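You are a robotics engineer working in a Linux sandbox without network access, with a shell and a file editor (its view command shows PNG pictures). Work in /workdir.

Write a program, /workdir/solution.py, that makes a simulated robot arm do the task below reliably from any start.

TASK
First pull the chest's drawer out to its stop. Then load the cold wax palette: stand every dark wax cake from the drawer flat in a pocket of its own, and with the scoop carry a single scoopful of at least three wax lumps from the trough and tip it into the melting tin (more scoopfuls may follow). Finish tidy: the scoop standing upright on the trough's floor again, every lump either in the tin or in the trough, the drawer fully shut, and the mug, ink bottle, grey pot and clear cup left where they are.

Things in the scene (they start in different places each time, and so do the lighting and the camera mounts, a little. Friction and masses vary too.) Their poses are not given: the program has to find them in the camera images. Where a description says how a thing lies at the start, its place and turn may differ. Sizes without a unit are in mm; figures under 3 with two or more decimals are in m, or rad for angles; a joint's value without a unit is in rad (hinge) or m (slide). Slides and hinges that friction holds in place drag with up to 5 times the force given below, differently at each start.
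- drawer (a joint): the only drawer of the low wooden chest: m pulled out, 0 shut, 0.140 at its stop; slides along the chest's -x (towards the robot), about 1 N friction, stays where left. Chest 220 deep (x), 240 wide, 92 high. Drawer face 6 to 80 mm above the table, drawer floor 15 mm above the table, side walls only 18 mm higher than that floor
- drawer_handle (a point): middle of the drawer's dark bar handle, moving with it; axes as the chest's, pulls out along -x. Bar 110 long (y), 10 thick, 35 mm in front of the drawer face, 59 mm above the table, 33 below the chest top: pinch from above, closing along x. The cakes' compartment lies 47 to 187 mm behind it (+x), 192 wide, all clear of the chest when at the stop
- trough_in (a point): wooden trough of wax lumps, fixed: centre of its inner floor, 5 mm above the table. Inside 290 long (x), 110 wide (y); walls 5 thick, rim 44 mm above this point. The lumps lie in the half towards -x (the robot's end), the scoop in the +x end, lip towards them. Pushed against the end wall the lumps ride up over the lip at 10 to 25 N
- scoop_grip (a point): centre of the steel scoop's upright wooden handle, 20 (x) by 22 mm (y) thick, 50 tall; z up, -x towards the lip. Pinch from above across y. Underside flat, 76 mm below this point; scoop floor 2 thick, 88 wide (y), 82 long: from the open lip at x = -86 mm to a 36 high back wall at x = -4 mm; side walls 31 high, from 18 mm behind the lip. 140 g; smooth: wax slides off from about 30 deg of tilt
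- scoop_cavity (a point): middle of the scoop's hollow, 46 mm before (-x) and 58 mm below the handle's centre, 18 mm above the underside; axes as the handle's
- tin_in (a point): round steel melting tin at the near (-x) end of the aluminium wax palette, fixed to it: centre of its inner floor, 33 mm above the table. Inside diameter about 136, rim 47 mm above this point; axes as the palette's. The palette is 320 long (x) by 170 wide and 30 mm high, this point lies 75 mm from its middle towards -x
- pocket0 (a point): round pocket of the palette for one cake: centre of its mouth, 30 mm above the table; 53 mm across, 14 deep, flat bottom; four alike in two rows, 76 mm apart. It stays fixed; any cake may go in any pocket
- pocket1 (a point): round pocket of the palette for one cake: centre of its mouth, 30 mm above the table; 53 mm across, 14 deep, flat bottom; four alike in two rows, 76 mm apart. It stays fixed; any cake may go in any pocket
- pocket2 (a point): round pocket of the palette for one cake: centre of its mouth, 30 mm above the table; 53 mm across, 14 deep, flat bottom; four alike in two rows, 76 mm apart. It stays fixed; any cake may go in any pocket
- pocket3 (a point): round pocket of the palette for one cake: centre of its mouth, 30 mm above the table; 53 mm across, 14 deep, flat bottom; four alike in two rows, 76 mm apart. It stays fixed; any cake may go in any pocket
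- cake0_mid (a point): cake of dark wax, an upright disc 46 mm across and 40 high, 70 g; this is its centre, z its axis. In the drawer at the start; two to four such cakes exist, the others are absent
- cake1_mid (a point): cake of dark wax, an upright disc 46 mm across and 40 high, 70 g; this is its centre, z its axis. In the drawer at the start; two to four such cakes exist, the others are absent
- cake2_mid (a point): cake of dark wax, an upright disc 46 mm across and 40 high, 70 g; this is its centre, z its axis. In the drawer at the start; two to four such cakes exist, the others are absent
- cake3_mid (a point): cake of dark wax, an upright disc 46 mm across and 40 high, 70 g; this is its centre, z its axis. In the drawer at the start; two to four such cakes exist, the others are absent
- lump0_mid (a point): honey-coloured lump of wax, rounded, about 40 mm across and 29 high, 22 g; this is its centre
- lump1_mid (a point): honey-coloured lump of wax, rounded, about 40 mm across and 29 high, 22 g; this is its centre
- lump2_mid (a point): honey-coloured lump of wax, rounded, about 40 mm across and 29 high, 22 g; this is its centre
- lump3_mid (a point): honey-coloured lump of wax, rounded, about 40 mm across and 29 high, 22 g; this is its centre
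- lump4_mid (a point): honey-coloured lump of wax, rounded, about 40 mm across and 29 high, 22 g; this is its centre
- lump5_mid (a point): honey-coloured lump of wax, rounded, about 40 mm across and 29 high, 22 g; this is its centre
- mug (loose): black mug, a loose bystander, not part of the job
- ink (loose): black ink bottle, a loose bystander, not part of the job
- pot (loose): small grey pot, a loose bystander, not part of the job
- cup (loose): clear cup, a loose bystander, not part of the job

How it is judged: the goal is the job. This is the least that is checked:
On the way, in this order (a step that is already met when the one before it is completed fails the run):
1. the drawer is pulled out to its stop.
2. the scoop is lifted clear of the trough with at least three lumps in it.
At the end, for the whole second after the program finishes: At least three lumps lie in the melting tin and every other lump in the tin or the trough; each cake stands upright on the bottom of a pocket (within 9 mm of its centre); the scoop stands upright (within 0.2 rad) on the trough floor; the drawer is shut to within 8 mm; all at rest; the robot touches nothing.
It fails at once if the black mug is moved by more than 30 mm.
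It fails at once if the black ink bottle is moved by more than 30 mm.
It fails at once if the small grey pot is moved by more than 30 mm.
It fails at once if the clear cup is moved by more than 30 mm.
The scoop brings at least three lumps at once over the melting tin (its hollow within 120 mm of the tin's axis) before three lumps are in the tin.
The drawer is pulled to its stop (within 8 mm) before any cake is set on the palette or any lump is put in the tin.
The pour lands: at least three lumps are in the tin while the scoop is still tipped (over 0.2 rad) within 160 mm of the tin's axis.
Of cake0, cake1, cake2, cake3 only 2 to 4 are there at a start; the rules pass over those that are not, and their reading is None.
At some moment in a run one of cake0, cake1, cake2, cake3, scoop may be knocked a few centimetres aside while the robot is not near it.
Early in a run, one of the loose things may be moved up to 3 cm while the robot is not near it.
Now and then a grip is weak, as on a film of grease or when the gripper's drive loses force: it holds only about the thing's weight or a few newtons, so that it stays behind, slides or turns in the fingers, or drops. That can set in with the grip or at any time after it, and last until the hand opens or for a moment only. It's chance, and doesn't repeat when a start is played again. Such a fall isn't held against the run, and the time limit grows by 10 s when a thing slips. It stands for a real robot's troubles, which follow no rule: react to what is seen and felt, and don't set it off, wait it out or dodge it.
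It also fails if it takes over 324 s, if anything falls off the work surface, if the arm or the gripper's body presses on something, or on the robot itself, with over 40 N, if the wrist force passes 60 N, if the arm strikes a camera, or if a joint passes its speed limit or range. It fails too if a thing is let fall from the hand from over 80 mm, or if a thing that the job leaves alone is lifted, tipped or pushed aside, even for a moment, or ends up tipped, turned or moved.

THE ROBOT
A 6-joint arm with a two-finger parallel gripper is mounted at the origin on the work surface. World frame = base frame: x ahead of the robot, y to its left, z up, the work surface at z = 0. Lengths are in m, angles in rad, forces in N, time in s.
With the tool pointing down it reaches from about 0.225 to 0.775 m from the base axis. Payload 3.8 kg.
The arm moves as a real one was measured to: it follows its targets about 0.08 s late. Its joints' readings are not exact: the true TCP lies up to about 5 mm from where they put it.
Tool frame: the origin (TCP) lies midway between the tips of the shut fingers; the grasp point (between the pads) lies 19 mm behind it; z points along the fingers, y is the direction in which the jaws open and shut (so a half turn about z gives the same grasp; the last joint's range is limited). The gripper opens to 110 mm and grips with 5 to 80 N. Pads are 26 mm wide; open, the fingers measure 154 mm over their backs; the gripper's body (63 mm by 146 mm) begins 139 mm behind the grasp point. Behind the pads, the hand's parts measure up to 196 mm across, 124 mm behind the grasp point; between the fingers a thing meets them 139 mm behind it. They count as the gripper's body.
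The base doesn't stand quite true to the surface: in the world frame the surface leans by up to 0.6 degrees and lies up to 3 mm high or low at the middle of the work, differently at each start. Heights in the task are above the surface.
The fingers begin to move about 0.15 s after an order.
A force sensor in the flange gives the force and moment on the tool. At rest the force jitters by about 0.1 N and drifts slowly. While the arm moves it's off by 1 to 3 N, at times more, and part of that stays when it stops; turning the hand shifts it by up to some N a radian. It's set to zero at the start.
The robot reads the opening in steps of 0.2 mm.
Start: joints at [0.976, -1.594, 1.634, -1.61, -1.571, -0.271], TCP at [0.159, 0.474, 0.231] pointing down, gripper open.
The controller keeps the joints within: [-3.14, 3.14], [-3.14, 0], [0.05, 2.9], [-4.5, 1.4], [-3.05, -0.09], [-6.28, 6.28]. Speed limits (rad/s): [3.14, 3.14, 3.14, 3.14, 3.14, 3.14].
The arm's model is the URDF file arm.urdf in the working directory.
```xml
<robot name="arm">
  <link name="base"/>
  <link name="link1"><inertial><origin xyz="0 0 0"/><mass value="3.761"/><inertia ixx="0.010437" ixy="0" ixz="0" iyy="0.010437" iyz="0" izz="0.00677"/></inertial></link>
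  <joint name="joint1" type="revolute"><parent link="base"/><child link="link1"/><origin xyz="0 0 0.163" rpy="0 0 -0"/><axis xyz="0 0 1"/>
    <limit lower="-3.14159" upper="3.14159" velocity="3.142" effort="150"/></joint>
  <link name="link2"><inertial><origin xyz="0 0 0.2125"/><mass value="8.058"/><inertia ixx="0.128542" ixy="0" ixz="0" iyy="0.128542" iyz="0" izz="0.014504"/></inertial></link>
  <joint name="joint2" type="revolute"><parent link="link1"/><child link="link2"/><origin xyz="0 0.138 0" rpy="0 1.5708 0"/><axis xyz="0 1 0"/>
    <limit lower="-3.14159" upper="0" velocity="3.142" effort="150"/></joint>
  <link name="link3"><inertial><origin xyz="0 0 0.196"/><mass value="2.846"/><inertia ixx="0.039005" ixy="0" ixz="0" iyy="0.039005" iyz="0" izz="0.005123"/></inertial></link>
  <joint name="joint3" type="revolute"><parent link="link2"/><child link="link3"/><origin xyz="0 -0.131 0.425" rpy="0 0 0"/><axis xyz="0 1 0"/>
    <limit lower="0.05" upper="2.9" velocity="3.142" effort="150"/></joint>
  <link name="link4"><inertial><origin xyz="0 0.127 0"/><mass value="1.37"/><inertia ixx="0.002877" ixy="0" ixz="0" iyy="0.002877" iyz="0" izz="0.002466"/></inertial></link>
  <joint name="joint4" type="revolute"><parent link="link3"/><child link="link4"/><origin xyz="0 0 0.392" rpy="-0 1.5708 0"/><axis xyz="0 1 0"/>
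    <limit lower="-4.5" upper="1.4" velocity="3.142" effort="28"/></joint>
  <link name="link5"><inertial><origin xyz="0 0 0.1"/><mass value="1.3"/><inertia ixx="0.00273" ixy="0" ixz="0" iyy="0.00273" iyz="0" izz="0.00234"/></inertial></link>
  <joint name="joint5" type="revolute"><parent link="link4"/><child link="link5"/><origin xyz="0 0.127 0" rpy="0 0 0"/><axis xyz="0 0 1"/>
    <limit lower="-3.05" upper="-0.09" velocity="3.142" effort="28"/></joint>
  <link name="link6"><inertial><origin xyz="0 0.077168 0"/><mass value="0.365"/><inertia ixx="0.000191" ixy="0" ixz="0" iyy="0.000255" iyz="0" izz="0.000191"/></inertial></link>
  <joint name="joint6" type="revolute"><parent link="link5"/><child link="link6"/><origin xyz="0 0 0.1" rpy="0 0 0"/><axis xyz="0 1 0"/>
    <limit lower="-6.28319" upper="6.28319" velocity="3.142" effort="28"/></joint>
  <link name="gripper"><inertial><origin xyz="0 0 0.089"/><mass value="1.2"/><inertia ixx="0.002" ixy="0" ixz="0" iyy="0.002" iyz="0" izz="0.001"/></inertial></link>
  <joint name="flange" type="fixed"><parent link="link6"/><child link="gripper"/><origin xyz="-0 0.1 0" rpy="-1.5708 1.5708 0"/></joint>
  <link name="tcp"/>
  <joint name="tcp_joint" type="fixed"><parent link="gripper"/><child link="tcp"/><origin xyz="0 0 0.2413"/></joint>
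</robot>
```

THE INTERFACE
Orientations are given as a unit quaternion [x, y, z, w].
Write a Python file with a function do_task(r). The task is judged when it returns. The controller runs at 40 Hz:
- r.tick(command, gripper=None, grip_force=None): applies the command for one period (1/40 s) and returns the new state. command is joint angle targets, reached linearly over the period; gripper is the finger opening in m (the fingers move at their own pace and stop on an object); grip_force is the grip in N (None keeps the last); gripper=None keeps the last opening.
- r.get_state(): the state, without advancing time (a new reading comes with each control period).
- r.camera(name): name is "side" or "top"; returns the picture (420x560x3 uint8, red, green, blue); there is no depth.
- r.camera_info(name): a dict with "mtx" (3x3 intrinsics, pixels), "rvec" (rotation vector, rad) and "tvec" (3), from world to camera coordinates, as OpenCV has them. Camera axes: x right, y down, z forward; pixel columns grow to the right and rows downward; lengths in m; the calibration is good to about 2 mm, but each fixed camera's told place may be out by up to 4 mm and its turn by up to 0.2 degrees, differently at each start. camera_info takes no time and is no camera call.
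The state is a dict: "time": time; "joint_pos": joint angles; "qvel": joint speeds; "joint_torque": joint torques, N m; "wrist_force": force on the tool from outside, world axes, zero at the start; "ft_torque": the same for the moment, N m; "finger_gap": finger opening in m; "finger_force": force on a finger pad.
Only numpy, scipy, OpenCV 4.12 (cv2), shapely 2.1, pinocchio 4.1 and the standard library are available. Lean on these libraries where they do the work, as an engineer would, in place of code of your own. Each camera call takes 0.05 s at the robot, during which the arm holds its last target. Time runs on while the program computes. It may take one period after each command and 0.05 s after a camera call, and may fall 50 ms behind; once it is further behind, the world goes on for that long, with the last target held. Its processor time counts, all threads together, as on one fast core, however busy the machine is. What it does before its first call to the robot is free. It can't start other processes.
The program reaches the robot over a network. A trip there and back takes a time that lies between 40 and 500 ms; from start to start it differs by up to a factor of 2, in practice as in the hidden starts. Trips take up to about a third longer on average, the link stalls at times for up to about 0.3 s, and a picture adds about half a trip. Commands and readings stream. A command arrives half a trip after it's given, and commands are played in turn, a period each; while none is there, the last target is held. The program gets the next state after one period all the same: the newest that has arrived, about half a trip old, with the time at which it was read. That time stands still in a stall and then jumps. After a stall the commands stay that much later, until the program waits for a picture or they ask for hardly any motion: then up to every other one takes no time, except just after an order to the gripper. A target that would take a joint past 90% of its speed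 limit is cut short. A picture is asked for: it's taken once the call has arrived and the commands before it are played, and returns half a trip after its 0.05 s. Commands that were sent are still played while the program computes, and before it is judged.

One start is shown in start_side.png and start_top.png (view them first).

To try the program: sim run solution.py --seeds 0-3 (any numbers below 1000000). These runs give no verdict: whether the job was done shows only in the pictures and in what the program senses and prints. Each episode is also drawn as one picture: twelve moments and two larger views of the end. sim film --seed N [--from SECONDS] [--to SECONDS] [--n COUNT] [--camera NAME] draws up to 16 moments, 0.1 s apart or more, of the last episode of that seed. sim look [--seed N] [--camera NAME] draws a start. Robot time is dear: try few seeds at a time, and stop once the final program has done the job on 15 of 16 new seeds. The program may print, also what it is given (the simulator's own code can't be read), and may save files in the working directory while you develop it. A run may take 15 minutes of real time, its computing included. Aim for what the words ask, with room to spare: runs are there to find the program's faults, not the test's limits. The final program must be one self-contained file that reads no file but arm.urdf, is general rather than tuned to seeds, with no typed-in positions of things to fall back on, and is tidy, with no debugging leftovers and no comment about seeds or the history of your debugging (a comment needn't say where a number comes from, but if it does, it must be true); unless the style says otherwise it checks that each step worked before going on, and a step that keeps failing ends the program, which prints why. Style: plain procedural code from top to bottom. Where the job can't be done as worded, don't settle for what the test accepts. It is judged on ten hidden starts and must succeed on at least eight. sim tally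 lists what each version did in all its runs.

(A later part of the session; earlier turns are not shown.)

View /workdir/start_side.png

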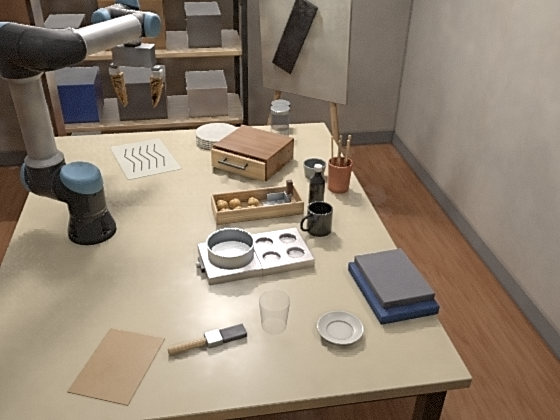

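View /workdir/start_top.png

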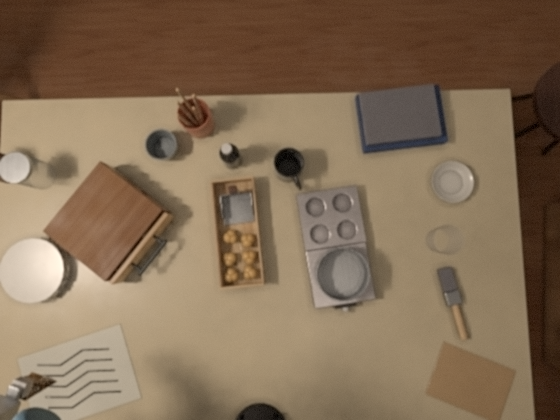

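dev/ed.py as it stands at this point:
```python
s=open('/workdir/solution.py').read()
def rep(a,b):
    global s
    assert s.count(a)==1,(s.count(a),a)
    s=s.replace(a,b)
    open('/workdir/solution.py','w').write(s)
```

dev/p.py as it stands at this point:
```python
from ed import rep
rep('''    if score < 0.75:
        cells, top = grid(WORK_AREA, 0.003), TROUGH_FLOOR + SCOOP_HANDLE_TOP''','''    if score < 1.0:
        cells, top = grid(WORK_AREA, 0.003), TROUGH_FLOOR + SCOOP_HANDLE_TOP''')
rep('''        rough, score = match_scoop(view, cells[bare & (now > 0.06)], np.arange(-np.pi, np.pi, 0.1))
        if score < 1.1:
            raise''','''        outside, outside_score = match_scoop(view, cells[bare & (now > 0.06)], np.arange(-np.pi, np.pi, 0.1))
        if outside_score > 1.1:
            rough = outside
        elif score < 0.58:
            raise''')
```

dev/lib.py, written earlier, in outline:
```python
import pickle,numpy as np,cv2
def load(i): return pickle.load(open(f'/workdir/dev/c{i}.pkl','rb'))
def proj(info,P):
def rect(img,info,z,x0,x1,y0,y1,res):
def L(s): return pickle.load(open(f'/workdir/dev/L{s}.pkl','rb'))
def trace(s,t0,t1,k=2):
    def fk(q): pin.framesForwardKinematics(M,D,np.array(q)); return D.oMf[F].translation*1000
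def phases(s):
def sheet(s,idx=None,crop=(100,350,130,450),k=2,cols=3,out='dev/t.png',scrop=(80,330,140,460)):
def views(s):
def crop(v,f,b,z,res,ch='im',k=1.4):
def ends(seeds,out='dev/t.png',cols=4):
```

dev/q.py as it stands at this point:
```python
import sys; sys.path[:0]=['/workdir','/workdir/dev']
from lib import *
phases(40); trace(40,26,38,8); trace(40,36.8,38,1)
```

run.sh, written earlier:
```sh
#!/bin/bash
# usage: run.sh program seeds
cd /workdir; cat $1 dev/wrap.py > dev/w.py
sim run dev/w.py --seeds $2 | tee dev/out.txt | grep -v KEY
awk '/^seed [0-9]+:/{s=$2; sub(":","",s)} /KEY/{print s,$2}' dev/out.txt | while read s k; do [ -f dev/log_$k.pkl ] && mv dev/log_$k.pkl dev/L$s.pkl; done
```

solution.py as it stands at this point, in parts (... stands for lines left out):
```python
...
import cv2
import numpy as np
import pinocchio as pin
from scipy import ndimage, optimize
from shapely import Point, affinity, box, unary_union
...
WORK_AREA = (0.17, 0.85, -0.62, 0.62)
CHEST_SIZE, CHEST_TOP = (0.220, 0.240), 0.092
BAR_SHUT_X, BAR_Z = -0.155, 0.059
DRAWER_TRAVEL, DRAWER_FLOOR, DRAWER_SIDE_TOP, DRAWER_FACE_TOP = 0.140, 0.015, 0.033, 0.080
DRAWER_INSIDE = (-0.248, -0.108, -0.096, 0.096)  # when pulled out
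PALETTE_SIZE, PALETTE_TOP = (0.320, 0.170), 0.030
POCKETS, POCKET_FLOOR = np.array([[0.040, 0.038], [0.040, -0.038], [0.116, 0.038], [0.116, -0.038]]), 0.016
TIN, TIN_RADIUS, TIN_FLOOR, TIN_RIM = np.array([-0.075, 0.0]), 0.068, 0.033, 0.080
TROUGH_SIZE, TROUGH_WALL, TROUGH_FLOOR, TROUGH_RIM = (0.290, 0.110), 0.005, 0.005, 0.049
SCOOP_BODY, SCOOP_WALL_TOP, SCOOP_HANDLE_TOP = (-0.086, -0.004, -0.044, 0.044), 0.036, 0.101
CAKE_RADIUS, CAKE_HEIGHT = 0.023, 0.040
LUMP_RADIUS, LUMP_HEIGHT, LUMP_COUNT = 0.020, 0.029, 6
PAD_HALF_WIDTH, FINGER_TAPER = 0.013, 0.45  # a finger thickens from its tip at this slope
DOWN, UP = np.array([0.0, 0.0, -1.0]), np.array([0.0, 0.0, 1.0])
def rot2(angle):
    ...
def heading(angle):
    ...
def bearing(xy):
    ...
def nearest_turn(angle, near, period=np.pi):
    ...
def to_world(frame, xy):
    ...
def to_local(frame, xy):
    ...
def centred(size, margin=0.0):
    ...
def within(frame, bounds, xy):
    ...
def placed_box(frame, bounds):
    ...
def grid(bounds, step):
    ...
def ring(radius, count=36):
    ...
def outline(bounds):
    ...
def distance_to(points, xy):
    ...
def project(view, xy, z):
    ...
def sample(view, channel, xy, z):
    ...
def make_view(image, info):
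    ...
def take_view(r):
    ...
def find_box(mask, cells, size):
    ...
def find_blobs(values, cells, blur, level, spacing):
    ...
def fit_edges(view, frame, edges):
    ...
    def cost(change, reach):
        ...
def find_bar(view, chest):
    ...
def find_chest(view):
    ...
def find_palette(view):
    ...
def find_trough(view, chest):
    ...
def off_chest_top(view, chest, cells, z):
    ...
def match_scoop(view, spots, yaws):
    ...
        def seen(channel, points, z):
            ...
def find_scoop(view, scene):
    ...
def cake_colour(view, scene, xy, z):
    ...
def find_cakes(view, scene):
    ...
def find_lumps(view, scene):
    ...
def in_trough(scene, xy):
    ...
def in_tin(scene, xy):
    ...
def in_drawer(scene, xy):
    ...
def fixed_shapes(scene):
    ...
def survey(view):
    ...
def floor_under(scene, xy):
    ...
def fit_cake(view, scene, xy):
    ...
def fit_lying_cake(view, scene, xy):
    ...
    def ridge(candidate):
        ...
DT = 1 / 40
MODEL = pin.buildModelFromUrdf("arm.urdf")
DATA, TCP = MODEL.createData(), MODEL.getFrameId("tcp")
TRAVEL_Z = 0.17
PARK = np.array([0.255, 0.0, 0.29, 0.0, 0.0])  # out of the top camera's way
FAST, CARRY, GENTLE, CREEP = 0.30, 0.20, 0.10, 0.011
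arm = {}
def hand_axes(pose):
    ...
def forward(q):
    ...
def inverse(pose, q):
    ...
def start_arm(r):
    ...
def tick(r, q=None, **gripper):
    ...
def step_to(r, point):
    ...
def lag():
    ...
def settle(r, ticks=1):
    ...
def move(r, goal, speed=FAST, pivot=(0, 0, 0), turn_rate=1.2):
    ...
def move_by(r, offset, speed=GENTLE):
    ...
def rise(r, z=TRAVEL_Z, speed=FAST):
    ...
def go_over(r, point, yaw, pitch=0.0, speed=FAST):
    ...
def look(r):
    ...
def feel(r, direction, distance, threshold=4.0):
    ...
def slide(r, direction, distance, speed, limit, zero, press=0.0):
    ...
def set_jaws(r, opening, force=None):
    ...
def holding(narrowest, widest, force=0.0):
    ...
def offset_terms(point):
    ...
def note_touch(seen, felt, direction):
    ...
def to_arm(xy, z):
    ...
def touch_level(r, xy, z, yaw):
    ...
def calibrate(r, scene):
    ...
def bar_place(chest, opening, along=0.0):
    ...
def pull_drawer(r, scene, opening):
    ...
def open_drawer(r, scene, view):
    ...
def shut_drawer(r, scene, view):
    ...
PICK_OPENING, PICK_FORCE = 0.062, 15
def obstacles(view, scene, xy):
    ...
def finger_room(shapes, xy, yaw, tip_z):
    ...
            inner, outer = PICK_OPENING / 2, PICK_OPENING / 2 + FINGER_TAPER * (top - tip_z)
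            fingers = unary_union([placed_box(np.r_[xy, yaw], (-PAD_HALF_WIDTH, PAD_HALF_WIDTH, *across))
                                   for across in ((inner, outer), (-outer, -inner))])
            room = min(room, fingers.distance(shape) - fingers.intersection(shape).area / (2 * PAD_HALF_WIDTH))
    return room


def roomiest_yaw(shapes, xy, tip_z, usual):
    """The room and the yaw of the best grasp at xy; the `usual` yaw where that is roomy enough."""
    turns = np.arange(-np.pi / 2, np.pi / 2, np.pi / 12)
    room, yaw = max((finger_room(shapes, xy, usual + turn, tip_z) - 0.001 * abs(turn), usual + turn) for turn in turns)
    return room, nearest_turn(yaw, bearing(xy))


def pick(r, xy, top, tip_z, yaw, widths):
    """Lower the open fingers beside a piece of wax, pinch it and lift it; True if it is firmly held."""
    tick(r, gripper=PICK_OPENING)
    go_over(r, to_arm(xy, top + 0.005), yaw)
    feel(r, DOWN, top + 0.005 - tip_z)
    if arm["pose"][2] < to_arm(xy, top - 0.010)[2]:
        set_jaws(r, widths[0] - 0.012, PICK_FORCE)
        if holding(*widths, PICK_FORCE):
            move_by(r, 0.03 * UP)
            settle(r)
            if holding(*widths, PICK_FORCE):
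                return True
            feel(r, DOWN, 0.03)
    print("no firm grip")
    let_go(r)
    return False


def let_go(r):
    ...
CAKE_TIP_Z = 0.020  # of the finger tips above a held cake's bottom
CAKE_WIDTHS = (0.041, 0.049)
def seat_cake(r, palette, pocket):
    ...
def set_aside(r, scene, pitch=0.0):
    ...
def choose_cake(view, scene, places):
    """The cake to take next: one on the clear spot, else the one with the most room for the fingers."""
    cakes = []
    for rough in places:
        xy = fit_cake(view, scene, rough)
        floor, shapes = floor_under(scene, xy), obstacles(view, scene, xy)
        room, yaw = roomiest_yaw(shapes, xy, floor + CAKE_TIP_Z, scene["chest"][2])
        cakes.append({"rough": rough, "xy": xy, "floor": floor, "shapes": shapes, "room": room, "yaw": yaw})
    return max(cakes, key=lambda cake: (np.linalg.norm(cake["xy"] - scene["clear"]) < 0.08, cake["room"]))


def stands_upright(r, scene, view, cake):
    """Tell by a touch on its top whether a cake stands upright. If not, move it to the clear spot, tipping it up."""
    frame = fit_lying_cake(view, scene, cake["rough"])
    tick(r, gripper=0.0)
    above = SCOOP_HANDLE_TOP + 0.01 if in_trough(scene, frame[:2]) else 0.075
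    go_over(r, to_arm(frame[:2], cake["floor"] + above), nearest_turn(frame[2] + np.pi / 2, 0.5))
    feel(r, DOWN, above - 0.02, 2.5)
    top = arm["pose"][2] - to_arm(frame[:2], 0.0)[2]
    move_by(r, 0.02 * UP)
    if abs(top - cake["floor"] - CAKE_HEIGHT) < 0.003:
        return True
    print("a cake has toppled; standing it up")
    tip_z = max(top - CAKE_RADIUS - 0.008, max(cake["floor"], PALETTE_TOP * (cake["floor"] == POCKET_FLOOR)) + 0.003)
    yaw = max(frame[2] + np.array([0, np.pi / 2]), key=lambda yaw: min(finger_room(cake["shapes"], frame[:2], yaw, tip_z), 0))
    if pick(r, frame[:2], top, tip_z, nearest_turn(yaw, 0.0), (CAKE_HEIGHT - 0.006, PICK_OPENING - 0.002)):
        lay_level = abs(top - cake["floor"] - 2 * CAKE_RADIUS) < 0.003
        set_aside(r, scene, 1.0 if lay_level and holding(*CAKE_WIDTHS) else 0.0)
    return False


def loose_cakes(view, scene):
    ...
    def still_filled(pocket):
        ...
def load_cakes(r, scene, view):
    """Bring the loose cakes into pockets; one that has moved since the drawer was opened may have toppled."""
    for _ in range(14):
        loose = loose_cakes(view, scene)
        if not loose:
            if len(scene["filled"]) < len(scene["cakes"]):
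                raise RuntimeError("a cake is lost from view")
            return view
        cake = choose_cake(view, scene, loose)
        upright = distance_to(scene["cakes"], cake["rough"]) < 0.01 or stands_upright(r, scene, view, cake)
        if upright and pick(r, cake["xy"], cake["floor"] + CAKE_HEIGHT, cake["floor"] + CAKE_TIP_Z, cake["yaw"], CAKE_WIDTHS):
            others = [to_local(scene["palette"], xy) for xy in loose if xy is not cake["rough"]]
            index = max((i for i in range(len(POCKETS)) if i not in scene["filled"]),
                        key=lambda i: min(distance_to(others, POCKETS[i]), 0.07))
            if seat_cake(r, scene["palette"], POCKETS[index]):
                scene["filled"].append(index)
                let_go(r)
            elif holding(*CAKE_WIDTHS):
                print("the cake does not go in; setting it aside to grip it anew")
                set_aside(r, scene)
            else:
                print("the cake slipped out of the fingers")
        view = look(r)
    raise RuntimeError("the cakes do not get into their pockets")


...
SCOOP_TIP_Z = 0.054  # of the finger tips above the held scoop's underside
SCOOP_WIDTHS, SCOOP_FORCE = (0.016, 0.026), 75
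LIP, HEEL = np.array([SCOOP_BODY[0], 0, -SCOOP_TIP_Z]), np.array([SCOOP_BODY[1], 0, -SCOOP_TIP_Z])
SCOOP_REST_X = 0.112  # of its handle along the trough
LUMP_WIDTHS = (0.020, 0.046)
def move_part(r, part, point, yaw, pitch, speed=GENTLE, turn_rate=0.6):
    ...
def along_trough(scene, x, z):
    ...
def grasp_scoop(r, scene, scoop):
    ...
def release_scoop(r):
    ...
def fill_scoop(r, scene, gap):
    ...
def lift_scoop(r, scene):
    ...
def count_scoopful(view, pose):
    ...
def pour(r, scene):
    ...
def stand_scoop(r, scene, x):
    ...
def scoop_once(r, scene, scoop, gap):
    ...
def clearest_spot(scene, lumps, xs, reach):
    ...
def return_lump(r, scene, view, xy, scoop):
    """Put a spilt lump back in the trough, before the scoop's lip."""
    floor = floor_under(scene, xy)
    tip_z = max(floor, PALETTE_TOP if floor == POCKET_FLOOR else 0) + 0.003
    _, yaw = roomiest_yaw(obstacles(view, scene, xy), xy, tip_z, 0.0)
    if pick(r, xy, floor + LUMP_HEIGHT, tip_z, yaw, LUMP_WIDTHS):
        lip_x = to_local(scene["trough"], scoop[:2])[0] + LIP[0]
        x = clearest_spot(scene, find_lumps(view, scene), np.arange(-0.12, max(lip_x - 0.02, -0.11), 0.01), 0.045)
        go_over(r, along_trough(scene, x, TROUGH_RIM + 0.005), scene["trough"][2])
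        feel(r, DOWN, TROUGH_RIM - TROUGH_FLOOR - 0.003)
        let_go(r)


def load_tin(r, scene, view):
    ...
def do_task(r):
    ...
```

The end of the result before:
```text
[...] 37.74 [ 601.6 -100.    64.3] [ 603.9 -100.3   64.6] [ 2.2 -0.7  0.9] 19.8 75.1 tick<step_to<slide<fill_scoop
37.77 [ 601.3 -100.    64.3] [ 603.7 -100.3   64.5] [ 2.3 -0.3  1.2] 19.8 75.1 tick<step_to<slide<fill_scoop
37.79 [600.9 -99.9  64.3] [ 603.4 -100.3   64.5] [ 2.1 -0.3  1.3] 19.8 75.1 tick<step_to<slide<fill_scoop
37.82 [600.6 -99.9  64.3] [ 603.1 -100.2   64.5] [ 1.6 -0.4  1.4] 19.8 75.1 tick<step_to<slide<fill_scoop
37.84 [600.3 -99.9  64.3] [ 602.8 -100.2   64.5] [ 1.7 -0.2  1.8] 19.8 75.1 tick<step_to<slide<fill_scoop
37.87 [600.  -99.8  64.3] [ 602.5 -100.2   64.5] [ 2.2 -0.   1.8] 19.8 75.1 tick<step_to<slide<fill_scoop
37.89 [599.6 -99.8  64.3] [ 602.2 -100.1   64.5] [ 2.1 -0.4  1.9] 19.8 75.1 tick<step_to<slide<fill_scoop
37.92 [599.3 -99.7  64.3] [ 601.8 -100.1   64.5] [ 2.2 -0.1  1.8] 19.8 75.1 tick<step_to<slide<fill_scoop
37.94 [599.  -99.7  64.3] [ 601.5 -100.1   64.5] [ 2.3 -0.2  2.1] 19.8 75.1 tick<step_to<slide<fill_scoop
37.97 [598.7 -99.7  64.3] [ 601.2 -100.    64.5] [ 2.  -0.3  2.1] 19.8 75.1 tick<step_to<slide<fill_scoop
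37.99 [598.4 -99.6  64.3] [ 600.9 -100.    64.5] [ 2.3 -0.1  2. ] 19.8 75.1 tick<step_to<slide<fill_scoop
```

```bash
cd /workdir && sim film --seed 40 --from 34 --to 37.4 --n 12 --camera side
```

```text
picture: /workdir/pics/part_5_40.png
```

View /workdir/pics/part_5_40.png

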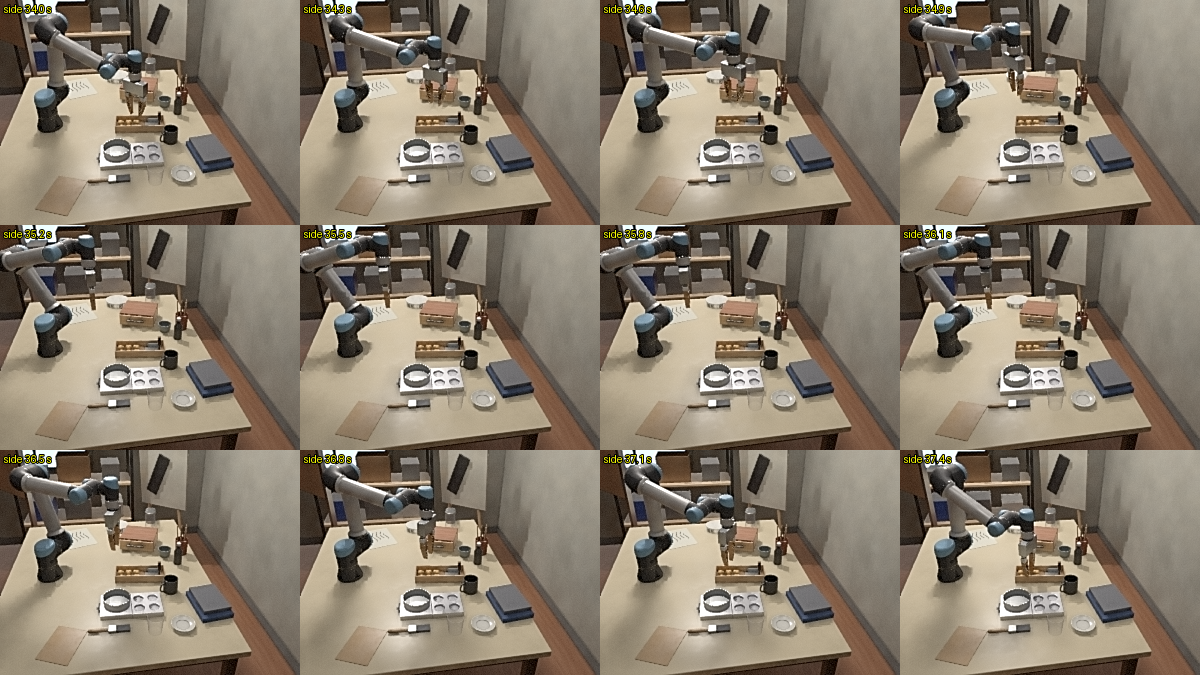

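```bash
cd /workdir && cat > dev/p.py <<'E'
from ed import rep
rep('''def pick(r, xy, top, tip_z, yaw, widths):
    """Lower the open fingers beside a piece of wax, pinch it and lift it; True if it is firmly held."""
    tick(r, gripper=PICK_OPENING)
    go_over(r, to_arm(xy, top + 0.005), yaw)
    feel(r, DOWN, top + 0.005 - tip_z)
''','''def pick(r, shapes, xy, top, tip_z, yaw, widths):
    """Lower the open fingers beside a piece of wax, pinch it and lift it; True if it is firmly held.

    The fingers feel their way down from above the piece and above any obstacle that they come close to.
    """
    close = [height for shape, height in shapes if finger_room([(shape, height)], xy, yaw, top) < 0.004]
    above = max([top, *close]) + 0.005
    tick(r, gripper=PICK_OPENING)
    go_over(r, to_arm(xy, above), yaw)
    feel(r, DOWN, above - tip_z)
''')
rep('''    tip_z = max(top - CAKE_RADIUS - 0.008, max(cake["floor"], PALETTE_TOP * (cake["floor"] == POCKET_FLOOR)) + 0.003)
    yaw = max(frame[2] + np.array([0, np.pi / 2]), key=lambda yaw: min(finger_room(cake["shapes"], frame[:2], yaw, tip_z), 0))
    if pick(r, frame[:2], top, tip_z, nearest_turn(yaw, 0.0), (CAKE_HEIGHT - 0.006, PICK_OPENING - 0.002)):
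''','''    xy, shapes, tip_z = frame[:2], cake["shapes"], max(top - CAKE_RADIUS - 0.008, lowest_tip(cake["floor"]))
    yaw = max(frame[2] + np.array([0, np.pi / 2]), key=lambda yaw: min(finger_room(shapes, xy, yaw, tip_z), 0))
    if pick(r, shapes, xy, top, tip_z, nearest_turn(yaw, 0.0), (CAKE_HEIGHT - 0.006, PICK_OPENING - 0.002)):
''')
rep('''def roomiest_yaw(''','''def lowest_tip(floor):
    """How low the open fingers' tips can go over a floor; they do not fit into a pocket."""
    return (PALETTE_TOP if floor == POCKET_FLOOR else floor) + 0.003


def roomiest_yaw(''')
rep('''        if upright and pick(r, cake["xy"], cake["floor"] + CAKE_HEIGHT, cake["floor"] + CAKE_TIP_Z, cake["yaw"], CAKE_WIDTHS):
''','''        top, tip_z = cake["floor"] + CAKE_HEIGHT, cake["floor"] + CAKE_TIP_Z
        if upright and pick(r, cake["shapes"], cake["xy"], top, tip_z, cake["yaw"], CAKE_WIDTHS):
''')
rep('''    floor = floor_under(scene, xy)
    tip_z = max(floor, PALETTE_TOP if floor == POCKET_FLOOR else 0) + 0.003
    _, yaw = roomiest_yaw(obstacles(view, scene, xy), xy, tip_z, 0.0)
    if pick(r, xy, floor + LUMP_HEIGHT, tip_z, yaw, LUMP_WIDTHS):
''','''    floor, shapes = floor_under(scene, xy), obstacles(view, scene, xy)
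    _, yaw = roomiest_yaw(shapes, xy, lowest_tip(floor), 0.0)
    if pick(r, shapes, xy, floor + LUMP_HEIGHT, lowest_tip(floor), yaw, LUMP_WIDTHS):
''')
E
python dev/p.py
cat > dev/stage.py <<'E'

_pour = pour
def pour(r, scene):
    global pour
    pour = _pour
    fake = dict(scene); fake['palette'] = np.r_[to_world(scene['palette'], SHIFT), scene['palette'][2]]
    _pour(r, fake)
def do_task(r):
    start_arm(r); view = take_view(r); scene = survey(view); calibrate(r, scene)
    scene.update(filled=[], cakes=[])
    try: load_tin(r, scene, look(r))
    except RuntimeError as e: print('stopped', e)
E
(cat solution.py dev/stage.py; echo "SHIFT=[0.06,0.0]") > dev/a.py; dev/run.sh dev/a.py 40
```

```text
seed 40: ran (169.6 s, 0.99 s of it while the program computed)
  peaks (forces smoothed over 0.04 s; joint_speed as a share of its limit): {'wrist_N': 33.51, 'joint_speed': 0.61}
  printed:
    4 lumps in the scoop
    a lump lies about; putting it back
    1 lumps in the scoop
    3 lumps in the scoop
    5 lumps in the tin, 0 in the trough
seed 40 drawn, picture: /workdir/pics/film_63_40.png
1 run
```

View /workdir/pics/film_63_40.png

```bash
cd /workdir && cat > dev/q.py <<'E'
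import sys; sys.path[:0]=['/workdir','/workdir/dev']
from lib import *
sheet(40,crop=(120,330,200,440),k=2.2,cols=3)
E
python dev/q.py
```

View /workdir/dev/t.png

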